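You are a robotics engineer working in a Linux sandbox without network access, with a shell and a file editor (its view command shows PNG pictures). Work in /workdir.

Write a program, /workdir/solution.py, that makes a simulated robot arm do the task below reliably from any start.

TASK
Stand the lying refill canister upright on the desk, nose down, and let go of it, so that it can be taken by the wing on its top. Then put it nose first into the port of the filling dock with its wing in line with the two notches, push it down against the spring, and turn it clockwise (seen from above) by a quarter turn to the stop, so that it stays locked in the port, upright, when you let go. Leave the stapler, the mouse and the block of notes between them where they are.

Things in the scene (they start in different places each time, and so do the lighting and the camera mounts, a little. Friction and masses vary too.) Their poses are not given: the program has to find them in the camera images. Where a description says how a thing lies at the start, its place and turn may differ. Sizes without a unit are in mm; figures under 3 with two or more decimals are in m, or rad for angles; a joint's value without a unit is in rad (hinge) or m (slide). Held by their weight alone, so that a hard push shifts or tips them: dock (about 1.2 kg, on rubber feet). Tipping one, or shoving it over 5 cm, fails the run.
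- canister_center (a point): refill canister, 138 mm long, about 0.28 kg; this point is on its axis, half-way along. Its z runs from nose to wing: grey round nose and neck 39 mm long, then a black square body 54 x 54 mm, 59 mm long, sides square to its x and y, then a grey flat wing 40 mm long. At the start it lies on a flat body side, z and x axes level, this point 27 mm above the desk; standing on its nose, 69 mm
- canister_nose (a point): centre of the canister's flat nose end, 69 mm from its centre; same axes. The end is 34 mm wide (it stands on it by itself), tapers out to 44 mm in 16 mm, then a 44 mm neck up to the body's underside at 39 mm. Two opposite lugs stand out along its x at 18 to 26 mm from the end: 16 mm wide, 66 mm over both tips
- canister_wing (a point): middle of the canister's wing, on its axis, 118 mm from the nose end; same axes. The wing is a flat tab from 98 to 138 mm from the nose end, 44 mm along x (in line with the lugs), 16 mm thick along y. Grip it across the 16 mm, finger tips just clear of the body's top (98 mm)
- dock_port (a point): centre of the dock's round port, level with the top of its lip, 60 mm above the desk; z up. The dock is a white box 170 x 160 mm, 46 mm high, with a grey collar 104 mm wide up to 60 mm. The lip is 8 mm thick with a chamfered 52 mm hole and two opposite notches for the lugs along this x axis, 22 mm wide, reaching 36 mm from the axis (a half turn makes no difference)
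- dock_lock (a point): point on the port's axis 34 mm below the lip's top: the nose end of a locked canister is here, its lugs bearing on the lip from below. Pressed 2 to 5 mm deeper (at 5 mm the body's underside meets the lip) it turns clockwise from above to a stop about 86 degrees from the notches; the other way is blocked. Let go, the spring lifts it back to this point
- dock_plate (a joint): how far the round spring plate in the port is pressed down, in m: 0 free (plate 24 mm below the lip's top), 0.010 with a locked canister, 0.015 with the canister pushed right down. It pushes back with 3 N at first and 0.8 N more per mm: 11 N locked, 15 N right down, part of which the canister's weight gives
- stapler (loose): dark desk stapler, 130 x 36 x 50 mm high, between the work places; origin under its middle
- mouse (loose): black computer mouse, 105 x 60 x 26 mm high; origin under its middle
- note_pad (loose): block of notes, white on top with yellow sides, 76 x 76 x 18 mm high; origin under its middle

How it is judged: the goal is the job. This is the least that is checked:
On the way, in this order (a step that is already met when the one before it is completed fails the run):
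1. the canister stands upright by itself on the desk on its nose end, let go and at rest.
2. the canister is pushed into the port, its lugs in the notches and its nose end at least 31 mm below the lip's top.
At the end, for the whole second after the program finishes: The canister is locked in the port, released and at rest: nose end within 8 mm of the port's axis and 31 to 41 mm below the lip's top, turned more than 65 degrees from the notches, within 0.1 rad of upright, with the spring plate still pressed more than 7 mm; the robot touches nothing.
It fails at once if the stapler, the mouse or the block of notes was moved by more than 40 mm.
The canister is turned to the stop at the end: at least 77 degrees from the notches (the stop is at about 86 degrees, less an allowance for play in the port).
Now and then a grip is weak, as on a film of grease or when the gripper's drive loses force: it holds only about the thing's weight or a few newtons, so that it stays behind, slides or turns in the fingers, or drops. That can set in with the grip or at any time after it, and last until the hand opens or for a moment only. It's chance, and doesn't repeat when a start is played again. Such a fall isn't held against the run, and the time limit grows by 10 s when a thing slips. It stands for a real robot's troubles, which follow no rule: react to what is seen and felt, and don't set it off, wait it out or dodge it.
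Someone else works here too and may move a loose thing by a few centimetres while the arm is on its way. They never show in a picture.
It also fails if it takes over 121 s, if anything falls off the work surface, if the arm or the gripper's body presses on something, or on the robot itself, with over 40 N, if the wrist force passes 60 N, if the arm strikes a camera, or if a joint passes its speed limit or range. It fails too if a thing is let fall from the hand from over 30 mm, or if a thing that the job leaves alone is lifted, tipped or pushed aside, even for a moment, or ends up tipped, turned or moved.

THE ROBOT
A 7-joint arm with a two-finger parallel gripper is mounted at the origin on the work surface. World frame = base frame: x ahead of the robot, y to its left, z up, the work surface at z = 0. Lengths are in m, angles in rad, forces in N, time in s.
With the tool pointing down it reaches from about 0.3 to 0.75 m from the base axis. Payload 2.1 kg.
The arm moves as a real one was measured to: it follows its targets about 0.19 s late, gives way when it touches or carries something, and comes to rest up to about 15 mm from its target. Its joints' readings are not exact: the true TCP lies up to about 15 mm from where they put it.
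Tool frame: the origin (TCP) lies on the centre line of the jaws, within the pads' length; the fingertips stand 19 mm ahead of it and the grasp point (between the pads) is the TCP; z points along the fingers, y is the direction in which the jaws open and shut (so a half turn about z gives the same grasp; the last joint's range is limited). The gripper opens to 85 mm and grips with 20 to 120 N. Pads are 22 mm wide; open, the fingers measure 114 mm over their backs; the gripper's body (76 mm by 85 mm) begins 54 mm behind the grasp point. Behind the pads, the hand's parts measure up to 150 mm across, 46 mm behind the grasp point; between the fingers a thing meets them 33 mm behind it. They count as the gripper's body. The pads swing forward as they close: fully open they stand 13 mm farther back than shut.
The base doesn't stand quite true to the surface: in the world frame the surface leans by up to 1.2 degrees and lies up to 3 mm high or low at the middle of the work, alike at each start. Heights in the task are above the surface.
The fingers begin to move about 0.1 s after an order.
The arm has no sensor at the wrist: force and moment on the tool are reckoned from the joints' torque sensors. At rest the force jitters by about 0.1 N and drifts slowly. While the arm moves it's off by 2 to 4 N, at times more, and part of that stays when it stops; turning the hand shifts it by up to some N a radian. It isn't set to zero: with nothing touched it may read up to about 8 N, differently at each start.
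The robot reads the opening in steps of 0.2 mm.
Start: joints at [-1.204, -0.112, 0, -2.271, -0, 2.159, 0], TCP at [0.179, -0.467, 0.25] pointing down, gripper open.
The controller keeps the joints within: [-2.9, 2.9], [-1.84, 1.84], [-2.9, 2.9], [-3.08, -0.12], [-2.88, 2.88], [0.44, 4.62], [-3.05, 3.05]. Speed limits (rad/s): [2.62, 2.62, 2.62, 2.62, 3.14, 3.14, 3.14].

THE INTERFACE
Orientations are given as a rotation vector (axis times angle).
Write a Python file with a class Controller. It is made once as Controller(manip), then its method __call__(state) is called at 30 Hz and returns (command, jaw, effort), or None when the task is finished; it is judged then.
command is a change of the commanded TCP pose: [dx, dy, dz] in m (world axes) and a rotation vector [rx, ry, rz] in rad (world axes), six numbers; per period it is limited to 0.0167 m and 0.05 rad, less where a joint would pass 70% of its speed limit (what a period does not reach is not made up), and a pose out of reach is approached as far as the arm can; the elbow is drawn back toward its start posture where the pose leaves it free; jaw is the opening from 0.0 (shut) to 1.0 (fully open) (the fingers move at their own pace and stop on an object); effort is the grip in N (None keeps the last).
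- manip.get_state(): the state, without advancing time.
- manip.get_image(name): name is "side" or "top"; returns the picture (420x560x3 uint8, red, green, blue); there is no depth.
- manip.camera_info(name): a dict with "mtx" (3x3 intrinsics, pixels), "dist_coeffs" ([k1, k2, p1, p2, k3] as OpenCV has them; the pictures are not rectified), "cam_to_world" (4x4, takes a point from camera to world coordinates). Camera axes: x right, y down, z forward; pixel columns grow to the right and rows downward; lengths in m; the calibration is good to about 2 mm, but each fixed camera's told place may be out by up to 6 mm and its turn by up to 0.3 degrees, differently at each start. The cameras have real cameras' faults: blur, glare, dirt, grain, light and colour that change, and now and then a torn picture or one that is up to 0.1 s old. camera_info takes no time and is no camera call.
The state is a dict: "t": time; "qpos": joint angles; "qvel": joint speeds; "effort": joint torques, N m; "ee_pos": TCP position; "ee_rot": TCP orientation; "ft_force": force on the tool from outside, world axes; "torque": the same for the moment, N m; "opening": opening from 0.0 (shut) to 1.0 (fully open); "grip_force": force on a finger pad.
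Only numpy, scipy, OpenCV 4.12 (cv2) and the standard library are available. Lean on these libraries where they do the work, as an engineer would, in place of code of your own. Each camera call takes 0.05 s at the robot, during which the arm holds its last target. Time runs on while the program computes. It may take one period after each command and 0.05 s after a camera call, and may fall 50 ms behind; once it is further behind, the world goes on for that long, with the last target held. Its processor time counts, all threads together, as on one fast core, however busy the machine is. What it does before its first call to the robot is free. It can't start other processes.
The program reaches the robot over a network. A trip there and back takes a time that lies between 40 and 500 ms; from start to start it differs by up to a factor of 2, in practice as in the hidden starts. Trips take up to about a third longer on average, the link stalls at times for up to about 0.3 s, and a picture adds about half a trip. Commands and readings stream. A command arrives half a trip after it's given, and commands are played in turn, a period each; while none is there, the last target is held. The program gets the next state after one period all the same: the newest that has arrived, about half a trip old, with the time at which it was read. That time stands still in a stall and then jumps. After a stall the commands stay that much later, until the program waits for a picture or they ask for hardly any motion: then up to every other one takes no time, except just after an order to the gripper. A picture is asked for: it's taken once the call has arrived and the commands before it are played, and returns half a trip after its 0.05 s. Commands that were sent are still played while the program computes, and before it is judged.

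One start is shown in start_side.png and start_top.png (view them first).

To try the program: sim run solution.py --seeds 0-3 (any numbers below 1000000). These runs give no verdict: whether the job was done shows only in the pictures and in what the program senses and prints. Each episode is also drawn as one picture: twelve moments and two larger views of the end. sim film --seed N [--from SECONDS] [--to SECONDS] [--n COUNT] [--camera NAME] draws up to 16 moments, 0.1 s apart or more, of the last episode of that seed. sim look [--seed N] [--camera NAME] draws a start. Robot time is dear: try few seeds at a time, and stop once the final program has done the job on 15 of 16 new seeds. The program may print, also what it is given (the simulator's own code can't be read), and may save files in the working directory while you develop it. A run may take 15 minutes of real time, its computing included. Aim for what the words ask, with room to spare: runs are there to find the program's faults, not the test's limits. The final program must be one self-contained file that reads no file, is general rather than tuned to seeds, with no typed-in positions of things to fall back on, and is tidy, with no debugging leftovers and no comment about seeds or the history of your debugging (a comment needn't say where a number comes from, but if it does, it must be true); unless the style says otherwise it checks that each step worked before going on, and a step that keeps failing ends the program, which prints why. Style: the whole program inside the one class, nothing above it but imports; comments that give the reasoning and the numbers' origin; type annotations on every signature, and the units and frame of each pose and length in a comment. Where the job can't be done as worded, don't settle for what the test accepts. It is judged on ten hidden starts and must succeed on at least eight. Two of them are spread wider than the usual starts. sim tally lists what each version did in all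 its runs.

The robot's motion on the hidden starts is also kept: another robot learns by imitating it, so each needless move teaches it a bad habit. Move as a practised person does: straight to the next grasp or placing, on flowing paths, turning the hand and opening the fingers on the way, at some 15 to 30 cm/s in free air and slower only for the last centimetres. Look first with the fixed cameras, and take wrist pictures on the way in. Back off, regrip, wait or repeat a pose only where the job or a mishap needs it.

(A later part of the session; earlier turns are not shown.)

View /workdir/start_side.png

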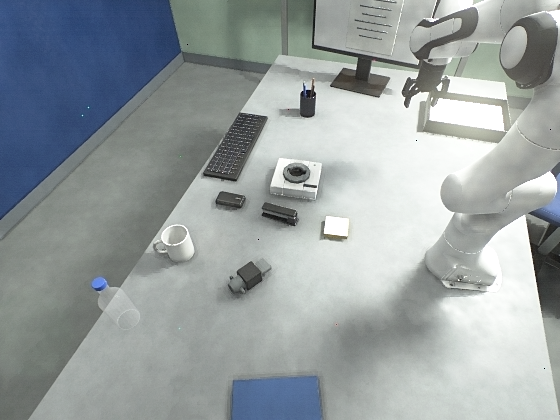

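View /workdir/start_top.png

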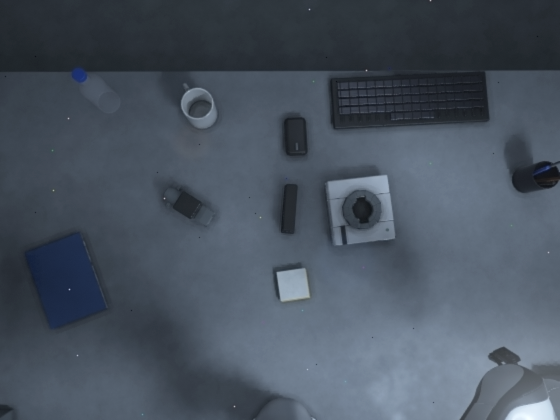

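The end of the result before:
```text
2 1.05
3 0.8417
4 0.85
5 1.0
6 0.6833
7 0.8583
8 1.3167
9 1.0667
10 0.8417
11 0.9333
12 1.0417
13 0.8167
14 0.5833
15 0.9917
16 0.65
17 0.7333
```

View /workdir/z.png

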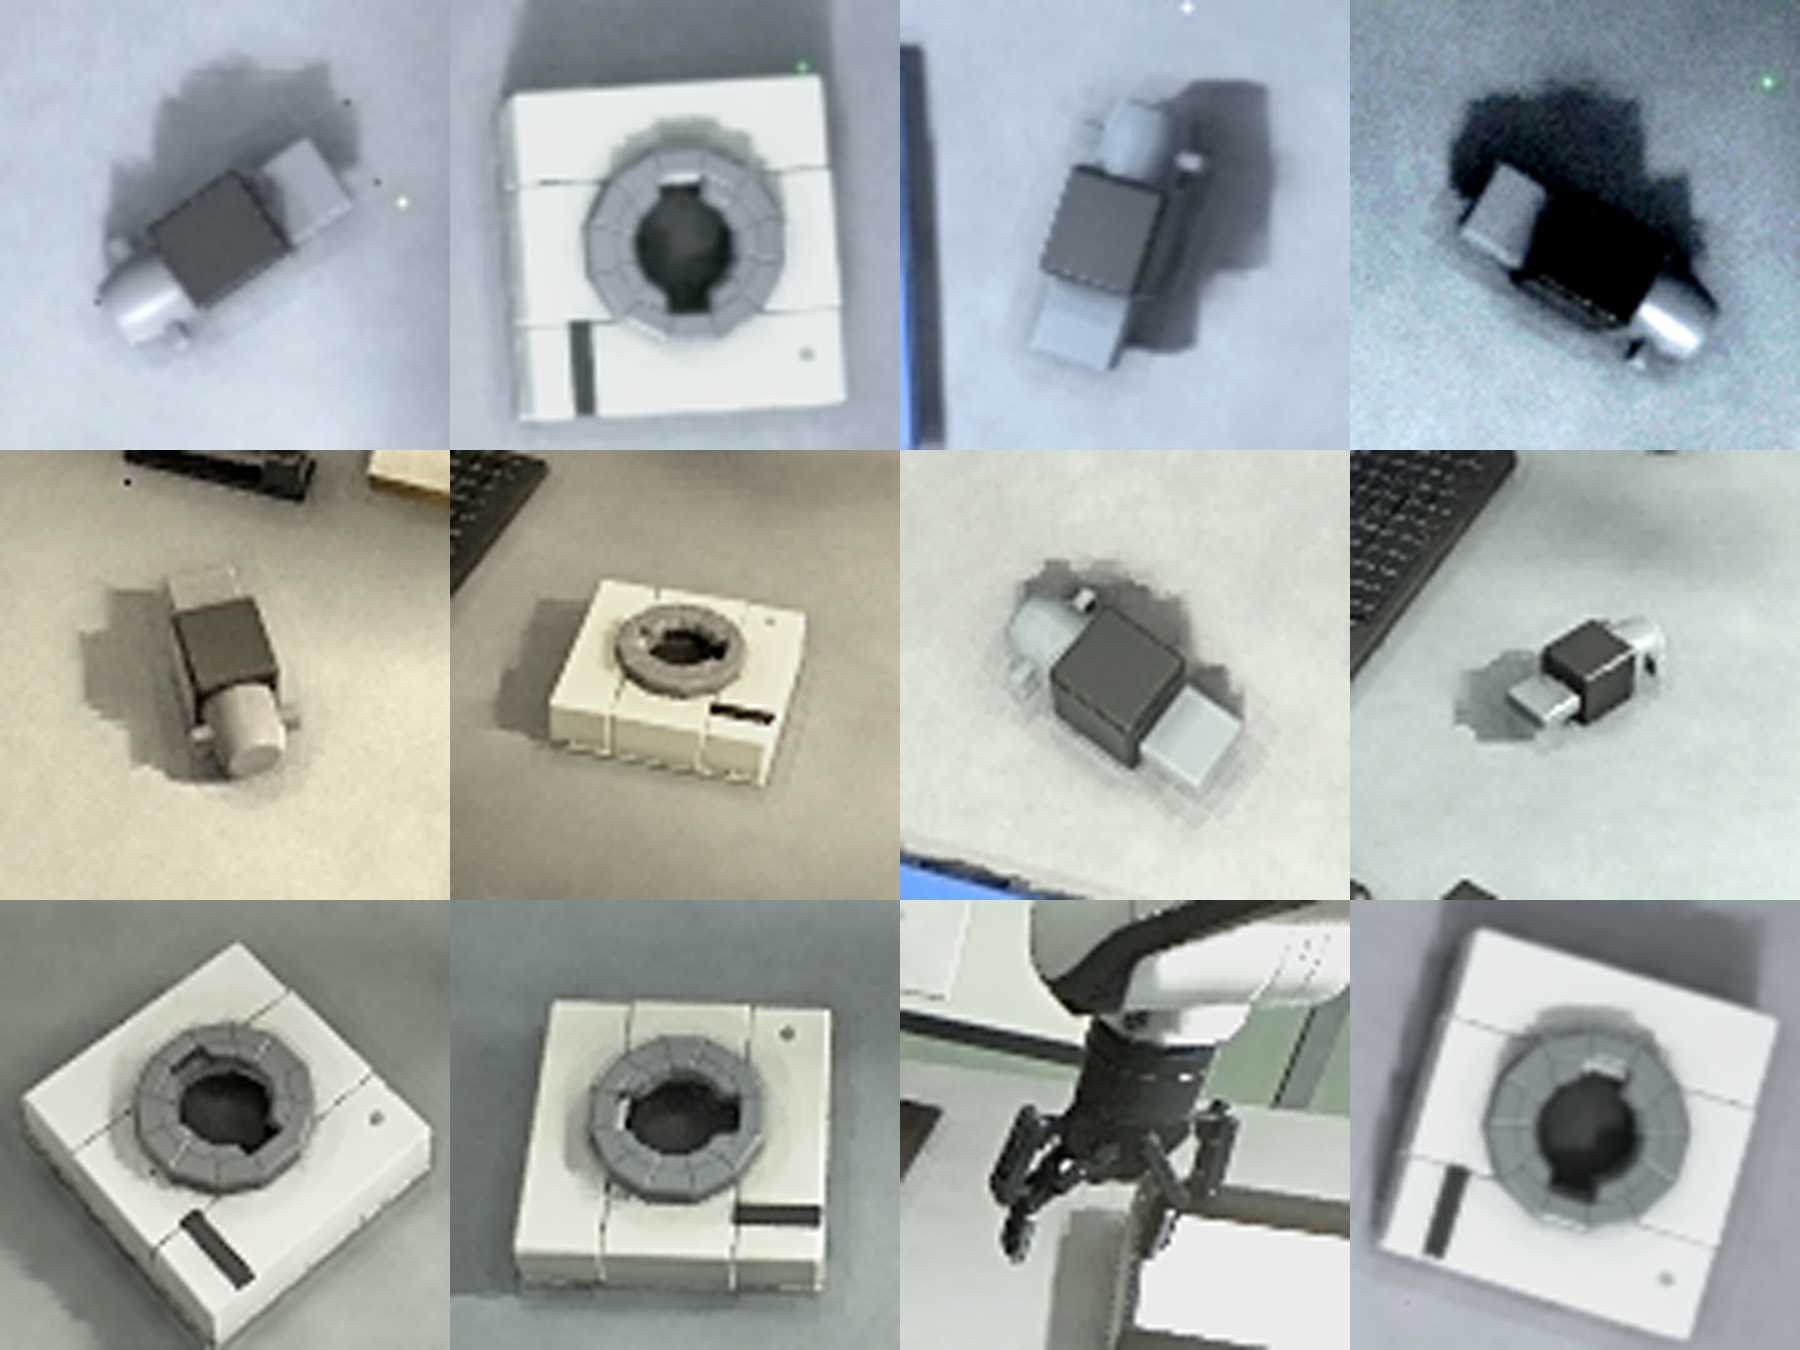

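```bash
cd /workdir; cat > kin.py <<'E'
import numpy as np
from scipy.spatial.transform import Rotation as R
DH=[(0,.333,0),(0,0,-np.pi/2),(0,.316,np.pi/2),(.0825,0,np.pi/2),(-.0825,.384,-np.pi/2),(0,0,np.pi/2),(.088,0,np.pi/2)]
def fk(q):
    T=np.eye(4);o=[]
    for (a,d,al),t in zip(DH,q):
        c,s,ca,sa=np.cos(t),np.sin(t),np.cos(al),np.sin(al)
        T=T@np.array([[c,-s,0,a],[s*ca,c*ca,-sa,-d*sa],[s*sa,c*sa,ca,d*ca],[0,0,0,1]]);o.append(T)
    return o
E
python3 - <<'E'
from kin import *
import pickle
s=pickle.load(open('data/s0.pkl','rb'))['state']
T=np.eye(4);T[:3,:3]=R.from_rotvec(s['ee_rot']).as_matrix();T[:3,3]=s['ee_pos']
print(np.round(np.linalg.inv(fk(s['qpos'])[-1])@T,5))
E
cat > exp1.py <<'E'
import numpy as np, pickle
from scipy.spatial.transform import Rotation as R
class Controller:
    def __init__(s, m):
        s.m=m; s.log=[]; s.pics=[]; s.g=s.run(); s.jaw=1.0
        s.st=m.get_state(); s.p=s.st['ee_pos'].copy(); s.r=R.from_rotvec(s.st['ee_rot'])
    def __call__(s, st):
        s.st=st
        c=next(s.g,None)
        s.log.append((st,s.p.copy(),s.r.as_rotvec(),s.jaw))
        if c is None:
            k=int(abs(s.m.camera_info('top')['cam_to_world'][0][3])*1e6)
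            pickle.dump(dict(log=s.log,pics=s.pics,info={c:s.m.camera_info(c) for c in('top','side')}),open('/workdir/data/e1_%d.pkl'%k,'wb'));print(k)
            return None
        return c,s.jaw,60.
    def move(s,p,r,T):
        p0,r0=s.p.copy(),s.r; rv=(r*r0.inv()).as_rotvec(); n=int(T*30)
        for i in range(1,n+1):
            u=i/n;u=u**3*(10-15*u+6*u*u)
            pn=p0+u*(np.array(p)-p0); rn=R.from_rotvec(u*rv)*r0
            c=np.r_[pn-s.p,(rn*s.r.inv()).as_rotvec()]; s.p,s.r=pn,rn
            yield c
    def wait(s,T):
        for i in range(int(T*30)): yield np.zeros(6)
    def pic(s):
        a={c:s.m.get_image(c) for c in('top','side')}; a['st']=s.m.get_state(); s.pics.append(a)
    def run(s):
        D=lambda yaw,tilt=0:R.from_euler('z',yaw,degrees=True)*R.from_euler('y',tilt,degrees=True)*R.from_euler('x',np.pi)
        s.pic()
        for p,r,T,j in [((.45,-.25,.17),D(0),2,1),((.55,-.22,.15),D(-80,40),2.5,1),((.5,-.2,.15),D(-10,-50),2.5,1),((.5,.22,.17),D(0),2.5,1),((.5,.25,.17),D(80),2,.5),((.55,.22,.15),D(70,40),2,1),((.5,.2,.15),D(40,-50),2.5,1)]:
            s.jaw=j
            yield from s.move(p,r,T); yield from s.wait(1.0); s.pic()
        for d in np.eye(3):
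            yield from s.move(s.p+d*.02,s.r,1.2); yield from s.wait(.5)
            yield from s.move(s.p-d*.02,s.r,1.2); yield from s.wait(.5)
E
sim run exp1.py --seeds 3,7 || sim run exp1.py --seeds 3
```

```text
[[ 1.     -0.      0.      0.    ]
 [ 0.      1.     -0.     -0.    ]
 [-0.      0.      1.      0.2614]
 [ 0.      0.      0.      1.    ]]
seed 3: ran (43.8 s)
  peaks (forces smoothed over 0.04 s; joint_speed as a share of its limit): {'wrist_N': 1.18, 'joint_speed': 0.71}; upsets: ['canister was moved 25 mm at 16.2 s']
  printed:
    482897
seed 7: ran (43.03 s)
  peaks (forces smoothed over 0.04 s; joint_speed as a share of its limit): {'wrist_N': 1.24, 'joint_speed': 0.71}
  printed:
    455052
seed 3 drawn, picture: /workdir/pics/film_20_3.png
seed 7 drawn, picture: /workdir/pics/film_20_7.png
2 run
```

```bash
cd /workdir; python3 -c "import matplotlib" ; cat > an1.py <<'E'
import pickle,numpy as np,cv2,sys
from scipy.spatial.transform import Rotation as R
np.set_printoptions(precision=1,suppress=True,linewidth=200)
d=pickle.load(open(sys.argv[1],'rb'))
for i,(st,p,r,j) in enumerate(d['log']):
    if i%12==0: print(i,'%.2f'%st['t'],p*1e3,(st['ee_pos']-p)*1e3,np.degrees((R.from_rotvec(st['ee_rot'])*R.from_rotvec(r).inv()).as_rotvec()),st['ft_force'],'%.2f'%st['opening'],np.round(st['qpos'],1))
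E
python3 an1.py data/e1_482897.pkl
```

View /workdir/pics/film_20_3.png

```text
0 0.00 [ 179.6 -467.1  251.1] [-0. -0.  0.] [-0. -0. -0.] [2.1 1.  2.2] 1.00 [-1.2 -0.1  0.  -2.3  0.   2.2  0. ]
12 1.23 [ 198.9 -451.6  245.3] [-19.3 -15.5   5.8] [-0.  -0.  -4.9] [2.  1.  2.2] 1.00 [-1.2 -0.1  0.  -2.3 -0.   2.2 -0. ]
24 1.61 [ 273.3 -391.8  223. ] [-88.7 -73.2  28.1] [ -0.    0.  -23.1] [-0.3 -0.4  2.1] 1.00 [-1.2 -0.1  0.  -2.3  0.   2.2 -0. ]
36 2.03 [ 371.8 -312.8  193.5] [-135.1 -115.3   41.1] [  0.4   1.1 -35.6] [ 1.1 -1.4 -1.1] 1.00 [-1.1 -0.1  0.1 -2.3 -0.   2.2 -0.1]
48 2.43 [ 437.6 -260.   173.7] [-107.6  -89.    36.3] [ -0.5   1.1 -28.8] [ 1.  -1.  -0.4] 1.00 [-1.  -0.1  0.2 -2.4  0.   2.3 -0.3]
60 2.84 [ 450. -250.  170.] [-38.8 -20.8  13.7] [ -0.2   0.5 -10.1] [ 1.2 -0.8  1.5] 1.00 [-0.8 -0.   0.2 -2.4  0.   2.3 -0.4]
72 3.24 [ 450. -250.  170.] [-4.7  5.7  2.5] [ 0.6  0.4 -1.5] [ 0.6 -1.2  0.4] 1.00 [-0.8  0.   0.3 -2.3 -0.   2.3 -0.5]
84 3.62 [ 450. -250.  170.] [-3.2  4.3  1.9] [ 0.6  0.4 -0.9] [ 0.  -0.8 -0.1] 1.00 [-0.7  0.   0.2 -2.3 -0.   2.3 -0.5]
96 5.20 [ 450.7 -249.8  169.9] [-3.9  4.1  1.9] [ 0.3  0.2 -0.2] [-0.5 -0.5  0.2] 1.00 [-0.7  0.   0.2 -2.3 -0.   2.3 -0.5]
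108 5.63 [ 460.7 -246.8  167.9] [-13.9   0.9   4. ] [-2.5 -3.2  7.4] [-0.3 -0.4  0. ] 1.00 [-0.7  0.   0.2 -2.3 -0.   2.3 -0.5]
120 6.01 [ 484.1 -239.8  163.2] [-32.6  -7.9   7.8] [ -8.8 -10.6  23.4] [-0.8  0.5  0. ] 1.00 [-0.7  0.1  0.2 -2.3 -0.   2.3 -0.5]
132 6.42 [ 513.6 -230.9  157.3] [-48.7 -11.1  12.7] [-12.5 -14.1  32.8] [-0.1  0.1  1.8] 1.00 [-0.6  0.2  0.1 -2.1  0.   2.1 -0.2]
144 6.83 [ 537.8 -223.7  152.4] [-45.8  -9.8  11.9] [-11.5 -13.1  29.9] [-1.6  0.1  1.5] 1.00 [-0.6  0.3  0.1 -1.9  0.1  1.9  0.1]
156 7.23 [ 549.  -220.3  150.2] [-27.1  -4.6   4.5] [-7.2 -7.7 17.5] [ 2.2 -1.3  0.6] 1.00 [-0.6  0.5  0.1 -1.7  0.3  1.7  0.4]
168 7.61 [ 550. -220.  150.] [-9.7 -2.2 -2.1] [-3.1 -2.4  5.4] [ 1.  -1.4  0.5] 1.00 [-0.6  0.6  0.1 -1.6  0.4  1.7  0.6]
180 7.99 [ 550. -220.  150.] [-3.5 -1.7 -3.5] [-1.8 -0.5  1.3] [ 1.1 -0.4  0.3] 1.00 [-0.6  0.6  0.1 -1.5  0.4  1.7  0.7]
192 8.42 [ 550. -220.  150.] [-1.8  0.  -1.8] [-1.3 -0.6  0.8] [ 1.5 -1.6 -0.5] 1.00 [-0.7  0.6  0.1 -1.5  0.4  1.7  0.7]
204 9.92 [ 549.  -219.6  150. ] [ 0.3  1.5 -0.4] [ 0.8  0.5 -0.6] [ 1.4 -0.6 -0.8] 1.00 [-0.7  0.6  0.1 -1.5  0.4  1.7  0.7]
216 10.28 [ 542.3 -216.9  150. ] [ 7.5 -0.6  0. ] [10.   9.4 -7.9] [ 1.4 -1.1 -0.8] 1.00 [-0.7  0.6  0.1 -1.5  0.4  1.7  0.7]
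228 10.65 [ 529.3 -211.7  150. ] [26.5 -8.8 -3.6] [ 24.3  23.7 -19.4] [ 1.   0.5 -0.6] 1.00 [-0.7  0.6  0.2 -1.6  0.4  1.7  0.6]
240 11.07 [ 514.7 -205.9  150. ] [ 44.6 -15.1  -5.2] [ 30.4  28.3 -23.9] [ 2.2 -0.1  0.6] 1.00 [-0.7  0.4  0.2 -1.9  0.3  2.1  0.4]
252 11.47 [ 504.  -201.6  150. ] [39.3 -9.9 -4.7] [ 25.6  24.3 -20.1] [ 1.1  0.5 -1.8] 1.00 [-0.7  0.2  0.3 -2.3  0.4  2.7  0. ]
264 11.89 [ 500.1 -200.1  150. ] [21.7 -0.4 -3.2] [ 19.1  16.4 -14.6] [ 1.8  0.5 -1.3] 1.00 [-0.7  0.1  0.4 -2.5  1.1  3.1 -0.8]
276 12.22 [ 500. -200.  150.] [ 9.1 -2.  -2.4] [ 16.1  12.  -12.4] [ 1.6  1.  -1.4] 1.00 [-0.8  0.1  0.5 -2.4  1.7  3.1 -1.5]
288 12.66 [ 500. -200.  150.] [ 6.3 -7.1 -0.6] [ 9.7 10.  -7.8] [ 0.5  1.  -1.4] 1.00 [-0.7  0.1  0.4 -2.4  2.   3.1 -1.9]
300 13.12 [ 500. -200.  150.] [ 7.6 -5.7 -1.4] [ 9.3 10.1 -7.4] [-0.5  0.8 -0.8] 1.00 [-0.5  0.1  0.3 -2.4  2.   3.1 -1.9]
312 14.69 [ 500.  -183.4  150.8] [  8.1 -22.7  -2.7] [ 8.7  8.2 -7.8] [-0.4  1.5 -0.8] 1.00 [-0.4  0.1  0.2 -2.4  2.   3.1 -1.9]
324 14.93 [ 500.  -111.9  154.2] [  8.3 -94.   -6.2] [ 7.2 -0.1 -9.9] [-0.6  1.  -0.9] 1.00 [-0.4  0.1  0.2 -2.4  2.   3.1 -1.9]
336 15.47 [500.    4.8 159.8] [  18.3 -184.   -11.2] [  5.9 -11.6 -12.4] [ 0.7 -1.6 -0.7] 1.00 [-0.3  0.1  0.2 -2.4  1.9  3.1 -1.7]
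348 15.89 [500.  123.4 165.4] [  24.3 -261.4  -14. ] [  2.3 -19.6 -12.4] [ 1.9 -1.5  0.5] 1.00 [-0.3  0.1  0.2 -2.6  1.1  3.2 -0.9]
360 16.25 [500.  199.8 169. ] [  26.7 -288.9  -13.4] [  1.2 -23.7 -13.1] [ 0.3 -1.9  1.8] 1.00 [-0.3  0.   0.2 -2.6  0.3  3.1 -0.2]
372 16.70 [500.  219.9 170. ] [  12.  -185.3   -4. ] [  1.1 -11.3 -14. ] [ 0.  -0.8 -0.7] 1.00 [-0.3 -0.   0.3 -2.5 -0.   2.7  0.3]
384 17.11 [500. 220. 170.] [  10.9 -122.8    3.1] [  0.9  -4.3 -12.8] [1.3 0.2 1.6] 1.00 [-0.2  0.   0.3 -2.4 -0.   2.5  0.4]
396 17.51 [500. 220. 170.] [  14.2 -111.6   -0.3] [  1.1  -2.7 -12.7] [0.8 1.5 1.7] 1.00 [-0.1  0.1  0.3 -2.3 -0.   2.4  0.4]
408 19.22 [500.  220.1 170. ] [  14.8 -112.7   -0.7] [  0.8  -2.8 -12.9] [1.5 1.9 1.9] 1.00 [-0.   0.1  0.2 -2.3 -0.   2.4  0.4]
420 19.62 [500.  223.7 170. ] [  14.8 -116.3   -0.7] [  1.   -2.7 -22.4] [1.5 1.7 1.9] 0.87 [-0.   0.1  0.2 -2.3 -0.   2.4  0.4]
432 19.98 [500.  233.1 170. ] [  14.5 -124.1   -0.7] [  1.6  -2.5 -46.4] [1.9 2.3 2.5] 0.50 [ 0.   0.1  0.2 -2.3 -0.   2.4  0.4]
444 20.43 [500.  243.7 170. ] [  14.5 -129.2   -0.1] [  1.9  -2.4 -56.2] [-1.6  0.4 -0.6] 0.50 [ 0.   0.1  0.2 -2.3 -0.   2.4  0.1]
456 20.77 [500.  249.4 170. ] [  14.7 -127.4   -0. ] [  1.7  -2.2 -47.3] [-1.2 -1.8  0.1] 0.50 [ 0.   0.1  0.2 -2.3 -0.   2.4 -0.3]
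468 21.22 [500. 250. 170.] [  14.9 -117.8   -0.2] [  1.4  -1.6 -22. ] [-1.  -1.9  0.9] 0.50 [ 0.1  0.1  0.2 -2.3 -0.   2.4 -0.8]
480 21.62 [500. 250. 170.] [  15.3 -115.    -0.5] [  1.3  -1.5 -14.1] [-0.2 -3.2  1.1] 0.50 [ 0.1  0.1  0.2 -2.3 -0.   2.4 -0.9]
492 21.99 [500. 250. 170.] [  15.3 -115.    -0.5] [  1.3  -1.5 -13.6] [ 0.1 -2.9  1.3] 0.50 [ 0.1  0.1  0.2 -2.3 -0.   2.4 -0.9]
504 23.56 [501.8 248.9 169.3] [  13.6 -113.8    0.1] [  2.6  -2.  -13.2] [ 0.2 -2.6  1.5] 0.50 [ 0.1  0.1  0.1 -2.3  0.   2.4 -0.9]
516 23.96 [513.1 242.2 164.8] [   2.  -106.9    4.7] [ 10.9  -5.2 -10.9] [ 0.1 -2.5  1.7] 0.97 [ 0.1  0.1  0.1 -2.3  0.   2.4 -0.9]
528 24.35 [531.2 231.3 157.5] [-14.1 -98.1  11.3] [20.5 -9.  -7.7] [-1.4  0.3  2. ] 1.00 [ 0.2  0.1  0.1 -2.2 -0.1  2.3 -0.8]
540 24.74 [545.7 222.6 151.7] [-18.8 -97.3  12.8] [ 20.6 -11.   -6.7] [-2.  -0.5  1.2] 1.00 [ 0.2  0.2  0.1 -2.1 -0.2  2.1 -0.7]
552 25.17 [550. 220. 150.] [  -5.7 -105.6    6.5] [ 9.4 -9.5 -8.4] [-1.6  1.2  1.5] 1.00 [ 0.3  0.4  0.  -1.9 -0.4  1.9 -0.5]
564 25.55 [550. 220. 150.] [   7.8 -110.2   -2. ] [ 1.9 -8.2 -9.8] [-1.4  0.5  0.2] 1.00 [ 0.4  0.5 -0.  -1.7 -0.4  1.8 -0.5]
576 25.96 [550. 220. 150.] [  13.2 -111.4   -2.7] [  0.5  -8.4 -10. ] [-1.1 -0.2  0.3] 1.00 [ 0.4  0.5 -0.1 -1.7 -0.4  1.7 -0.5]
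588 27.47 [549.9 220.  150. ] [  14.6 -113.7   -0.3] [-0.6 -8.8 -9.8] [-0.7  0.3 -0.8] 1.00 [ 0.5  0.5 -0.1 -1.7 -0.4  1.7 -0.5]
600 27.89 [546.6 218.6 150. ] [  18.  -112.5   -0.3] [-5.4 -4.9 -8.6] [-0.7  0.1 -0.7] 1.00 [ 0.5  0.5 -0.1 -1.7 -0.4  1.7 -0.5]
612 28.27 [536.4 214.6 150. ] [  29.3 -109.2   -0.7] [-19.4   6.9  -5.4] [-0.8 -0.3 -0.6] 1.00 [ 0.5  0.5 -0.1 -1.7 -0.4  1.7 -0.5]
624 28.71 [521.9 208.8 150. ] [  51.3 -101.5   -6.2] [-27.8  17.   -3. ] [-0.1  0.9  0.3] 1.00 [ 0.4  0.4 -0.1 -1.8 -0.3  2.  -0.4]
636 29.06 [508.6 203.4 150. ] [  57.6 -101.6   -6. ] [-27.4  22.8  -2.8] [1.9 0.3 0.6] 1.00 [ 0.3  0.2 -0.1 -2.2 -0.1  2.4 -0.5]
648 29.50 [501.3 200.5 150. ] [  37.4 -103.1   -5.4] [-14.5  20.1  -3.4] [2.  0.4 0.3] 1.00 [ 0.2  0.1 -0.1 -2.5  0.7  2.8 -1.1]
660 29.88 [500. 200. 150.] [  28.  -109.4   -6.6] [-5.1 14.4 -5.6] [0.6 1.3 2. ] 1.00 [ 0.2  0.1 -0.  -2.5  1.5  2.8 -1.7]
672 30.27 [500. 200. 150.] [  24.1 -110.6   -7.3] [ 0.4 10.9 -6.7] [ 1.4 -0.1  1.4] 1.00 [ 0.2  0.  -0.  -2.5  1.7  2.8 -2. ]
684 30.71 [500. 200. 150.] [  24.7 -109.9   -5.4] [ 0.7 10.5 -6.8] [ 1.  -0.3  0.3] 1.00 [ 0.2  0.  -0.  -2.5  1.8  2.8 -2. ]
696 32.12 [501.1 200.  150. ] [  23.7 -110.1   -5.4] [ 0.8 10.5 -6.8] [ 0.9 -0.2  0.3] 1.00 [ 0.2  0.  -0.  -2.5  1.8  2.8 -2. ]
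708 32.52 [511. 200. 150.] [  13.7 -110.1   -5.4] [ 0.8 10.5 -6.8] [ 0.8 -0.2  0.3] 1.00 [ 0.2  0.  -0.  -2.5  1.8  2.8 -2. ]
720 32.93 [519.6 200.  150. ] [   5.7 -110.2   -5. ] [ 0.9 10.5 -6.8] [ 0.7 -0.2  0.5] 1.00 [ 0.2  0.  -0.  -2.5  1.8  2.8 -2. ]
732 33.33 [520. 200. 150.] [  12.8 -110.     1.4] [ 1.2  9.7 -6.9] [0.3 0.8 0.3] 1.00 [ 0.2  0.  -0.  -2.5  1.8  2.8 -2. ]
744 33.73 [519.8 200.  150. ] [  16.7 -110.2    1.3] [ 1.3  9.6 -7. ] [-0.7  0.6 -0.1] 1.00 [ 0.2  0.  -0.  -2.5  1.8  2.8 -2. ]
756 34.16 [512.1 200.  150. ] [  24.6 -110.4    1.1] [ 1.3  9.6 -7. ] [-0.6  0.6  0. ] 1.00 [ 0.2  0.  -0.  -2.5  1.8  2.8 -2. ]
768 34.57 [501.5 200.  150. ] [  35.1 -110.4    1.1] [ 1.3  9.6 -7. ] [-0.4  0.7 -0.1] 1.00 [ 0.2  0.  -0.  -2.5  1.8  2.8 -2. ]
780 34.90 [500. 200. 150.] [  32.  -110.3   -2.9] [ 1.2 10.1 -6.9] [1.6 0.3 0.5] 1.00 [ 0.2  0.  -0.  -2.5  1.8  2.8 -2. ]
792 35.37 [500. 200. 150.] [  25.4 -110.3   -5.6] [ 1.  10.5 -6.8] [ 1.2 -0.1 -0. ] 1.00 [ 0.2  0.  -0.  -2.5  1.8  2.8 -2. ]
804 35.77 [500.  205.1 150. ] [  25.1 -115.3   -5.1] [ 1.  10.5 -6.7] [ 1.  -0.1 -0. ] 1.00 [ 0.2  0.  -0.  -2.5  1.8  2.8 -2. ]
816 36.09 [500.  216.6 150. ] [  24.9 -125.3   -5.1] [ 1.1 10.5 -6.7] [ 0.7 -0.6 -0.2] 1.00 [ 0.2  0.  -0.  -2.5  1.8  2.8 -2. ]
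828 36.50 [500. 220. 150.] [  23.5 -119.4   -4.9] [ 1.6 10.4 -6.4] [-0.7 -0.4  0.2] 1.00 [ 0.2  0.   0.  -2.5  1.8  2.8 -2. ]
840 36.92 [500. 220. 150.] [  21.9 -110.6   -4.7] [ 2.1 10.4 -6.2] [-0.4 -1.2  0.1] 1.00 [ 0.2  0.   0.  -2.5  1.8  2.8 -2. ]
852 37.34 [500.  217.3 150. ] [  21.9 -107.4   -4.7] [ 2.1 10.4 -6.1] [ 0.  -1.1  0.2] 1.00 [ 0.2  0.   0.  -2.5  1.8  2.8 -2. ]
864 37.73 [500. 206. 150.] [ 21.8 -95.8  -4.7] [ 2.1 10.4 -6.1] [ 0.1 -1.1  0.1] 1.00 [ 0.2  0.   0.  -2.5  1.8  2.8 -2. ]
876 38.12 [500. 200. 150.] [ 22.2 -91.6  -4.7] [ 2.1 10.4 -6.3] [-0.  -0.1  0. ] 1.00 [ 0.2  0.   0.  -2.5  1.8  2.8 -2. ]
888 38.56 [500. 200. 150.] [  24.6 -103.8   -4.5] [ 1.9 10.2 -7.3] [ 0.1 -1.1 -0. ] 1.00 [ 0.2  0.  -0.  -2.5  1.8  2.8 -2. ]
900 38.96 [500.  200.  151.1] [  25.2 -107.3   -5.5] [ 1.8 10.1 -7.4] [ 0.4 -0.1  0.2] 1.00 [ 0.2  0.  -0.  -2.5  1.8  2.8 -2. ]
912 39.35 [500. 200. 161.] [  25.2 -107.3  -15.4] [ 1.8 10.1 -7.4] [ 0.6 -0.1  0.2] 1.00 [ 0.2  0.  -0.  -2.5  1.8  2.8 -2. ]
924 39.77 [500.  200.  169.6] [  26.8 -108.1  -18.1] [ 1.3  9.4 -6.7] [-0.  -1.2  0.9] 1.00 [ 0.2  0.  -0.  -2.5  1.8  2.8 -2. ]
936 40.13 [500. 200. 170.] [  27.4 -108.    -8.3] [ 1.4  9.3 -6.5] [-0.6 -1.2 -0.1] 1.00 [ 0.2  0.  -0.  -2.5  1.7  2.8 -2. ]
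948 40.53 [500.  200.  169.8] [  26.6 -108.1   -3.5] [ 1.5  9.2 -6.5] [-0.5 -1.6 -0.4] 1.00 [ 0.2 -0.  -0.  -2.5  1.7  2.8 -2. ]
960 40.95 [500.  200.  162.1] [  26.3 -108.2    4. ] [ 1.4  9.2 -6.5] [-0.7 -1.4 -0.2] 1.00 [ 0.2 -0.  -0.  -2.5  1.7  2.8 -2. ]
972 41.36 [500.  200.  151.5] [  24.9 -108.5   13.2] [ 1.4  9.4 -6.5] [ 0.3 -1.  -0. ] 1.00 [ 0.2 -0.  -0.  -2.5  1.7  2.8 -2. ]
984 41.75 [500. 200. 150.] [  21.3 -109.1    8.7] [ 1.4  9.8 -6.6] [-0.3 -0.7  1.2] 1.00 [ 0.2 -0.  -0.  -2.5  1.7  2.8 -2. ]
996 42.17 [500. 200. 150.] [  18.9 -109.7    0.8] [ 1.2 10.1 -6.7] [-0.5 -1.6  1.7] 1.00 [ 0.2  0.  -0.  -2.5  1.8  2.8 -2. ]
Traceback (most recent call last):
  File "<string>", line 1, in <module>
    import matplotlib
ModuleNotFoundError: No module named 'matplotlib'
```

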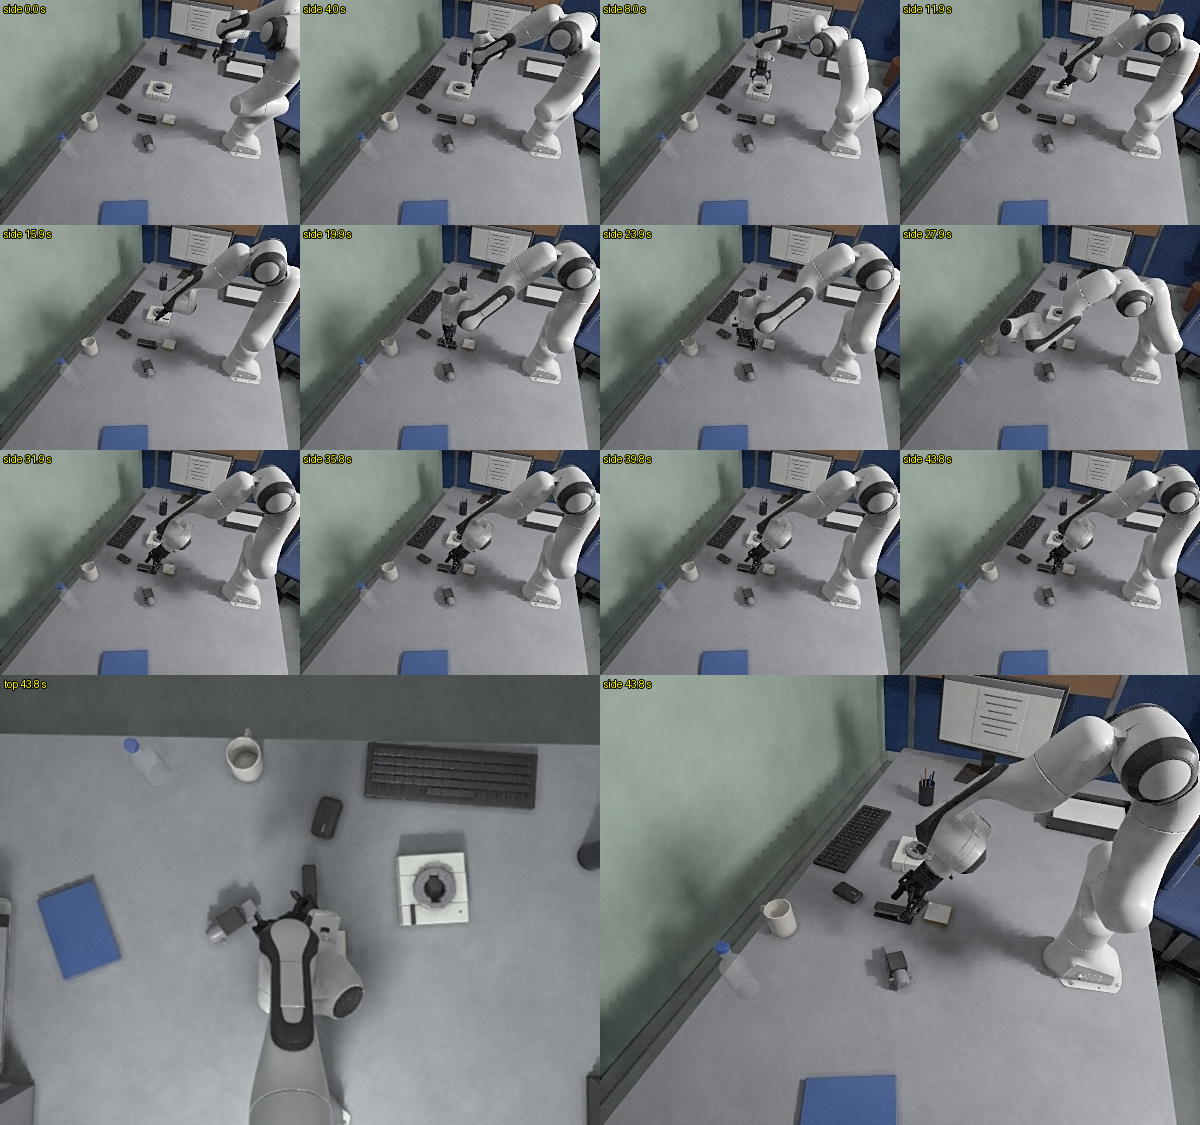

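```bash
cd /workdir; cat > an2.py <<'E'
import pickle,numpy as np,cv2,sys
from scipy.spatial.transform import Rotation as R
def proj(info,P):
    T=np.linalg.inv(info['cam_to_world']);c=P@T[:3,:3].T+T[:3,3];x=c[:,:2]/c[:,2:];x=x*(1+info['dist_coeffs'][0]*(x**2).sum(1,keepdims=True))
    return x*info['mtx'][0,0]+info['mtx'][:2,2]
d=pickle.load(open(sys.argv[1],'rb'))
rows=[]
for c in ('top','side'):
  row=[]
  for p in d['pics']:
    st=p['st'];Rm=R.from_rotvec(st['ee_rot']).as_matrix();W=lambda P:np.array(P)@Rm.T+st['ee_pos']
    u=proj(d['info'][c],W([[0,0,-.05]]))[0].astype(int);r=45;k=5
    im=cv2.copyMakeBorder(p[c][:,:,::-1],r,r,r,r,0)[u[1]:u[1]+2*r,u[0]:u[0]+2*r]
    im=cv2.resize((255*(im/255.)**.6).astype(np.uint8),None,fx=k,fy=k,interpolation=cv2.INTER_CUBIC)
    h=st['opening']*.0425
    a=np.arcsin((h-.0054+ .0)/.0575); zf=.0609+.0575*np.cos(a)-.1436
    for s in(1,-1):
        P=[[x,s*(h+y),z] for x in(-.011,.011) for y in(0,.008) for z in (zf+.007,zf+.0445)]+[[0,s*.0306,.0549-.1436],[0,s*(.0132+.0575*np.sin(a)),zf]]
        for q in proj(d['info'][c],W(P)): cv2.circle(im,tuple(((q-u+r+.5)*k).astype(int)),2,(0,0,255),-1)
    for z in(-.1544,-.11):
        for q in proj(d['info'][c],W([[.0375*np.cos(t),.0375*np.sin(t),z] for t in np.arange(0,6.28,.3)])): cv2.circle(im,tuple(((q-u+r+.5)*k).astype(int)),1,(0,255,0),-1)
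    row.append(im)
  rows+= [np.hstack(row[:4]),np.hstack(row[4:])]
cv2.imwrite('z.png',np.vstack(rows))
E
python3 an2.py data/e1_455052.pkl
```

View /workdir/z.png

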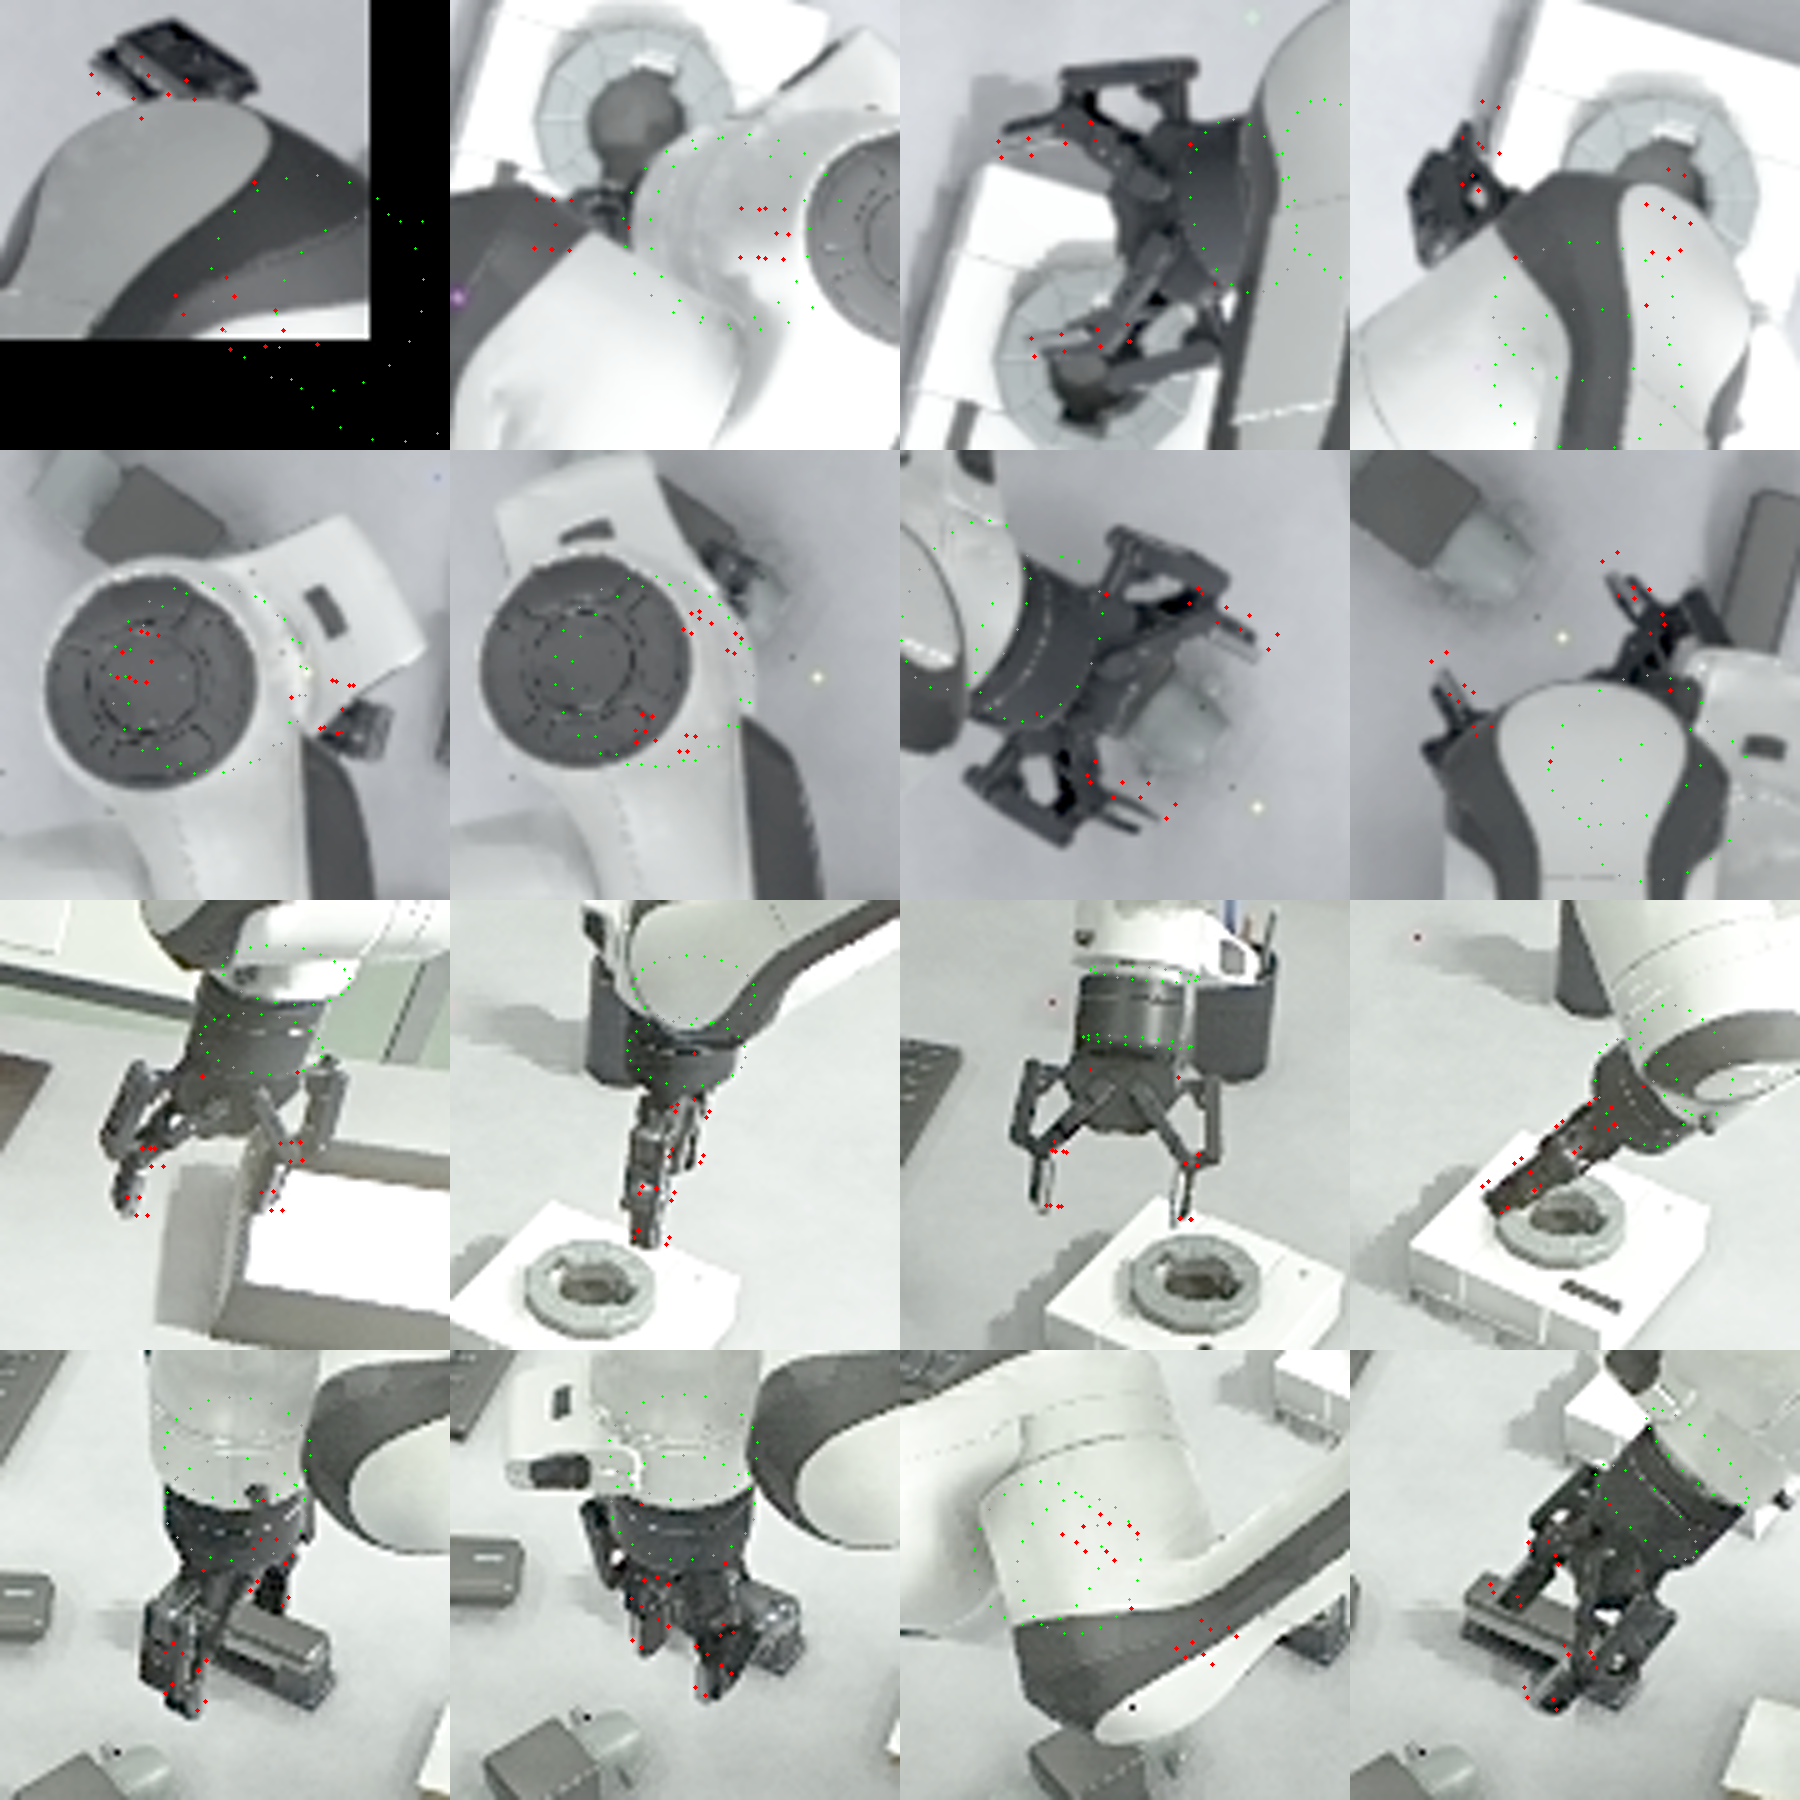

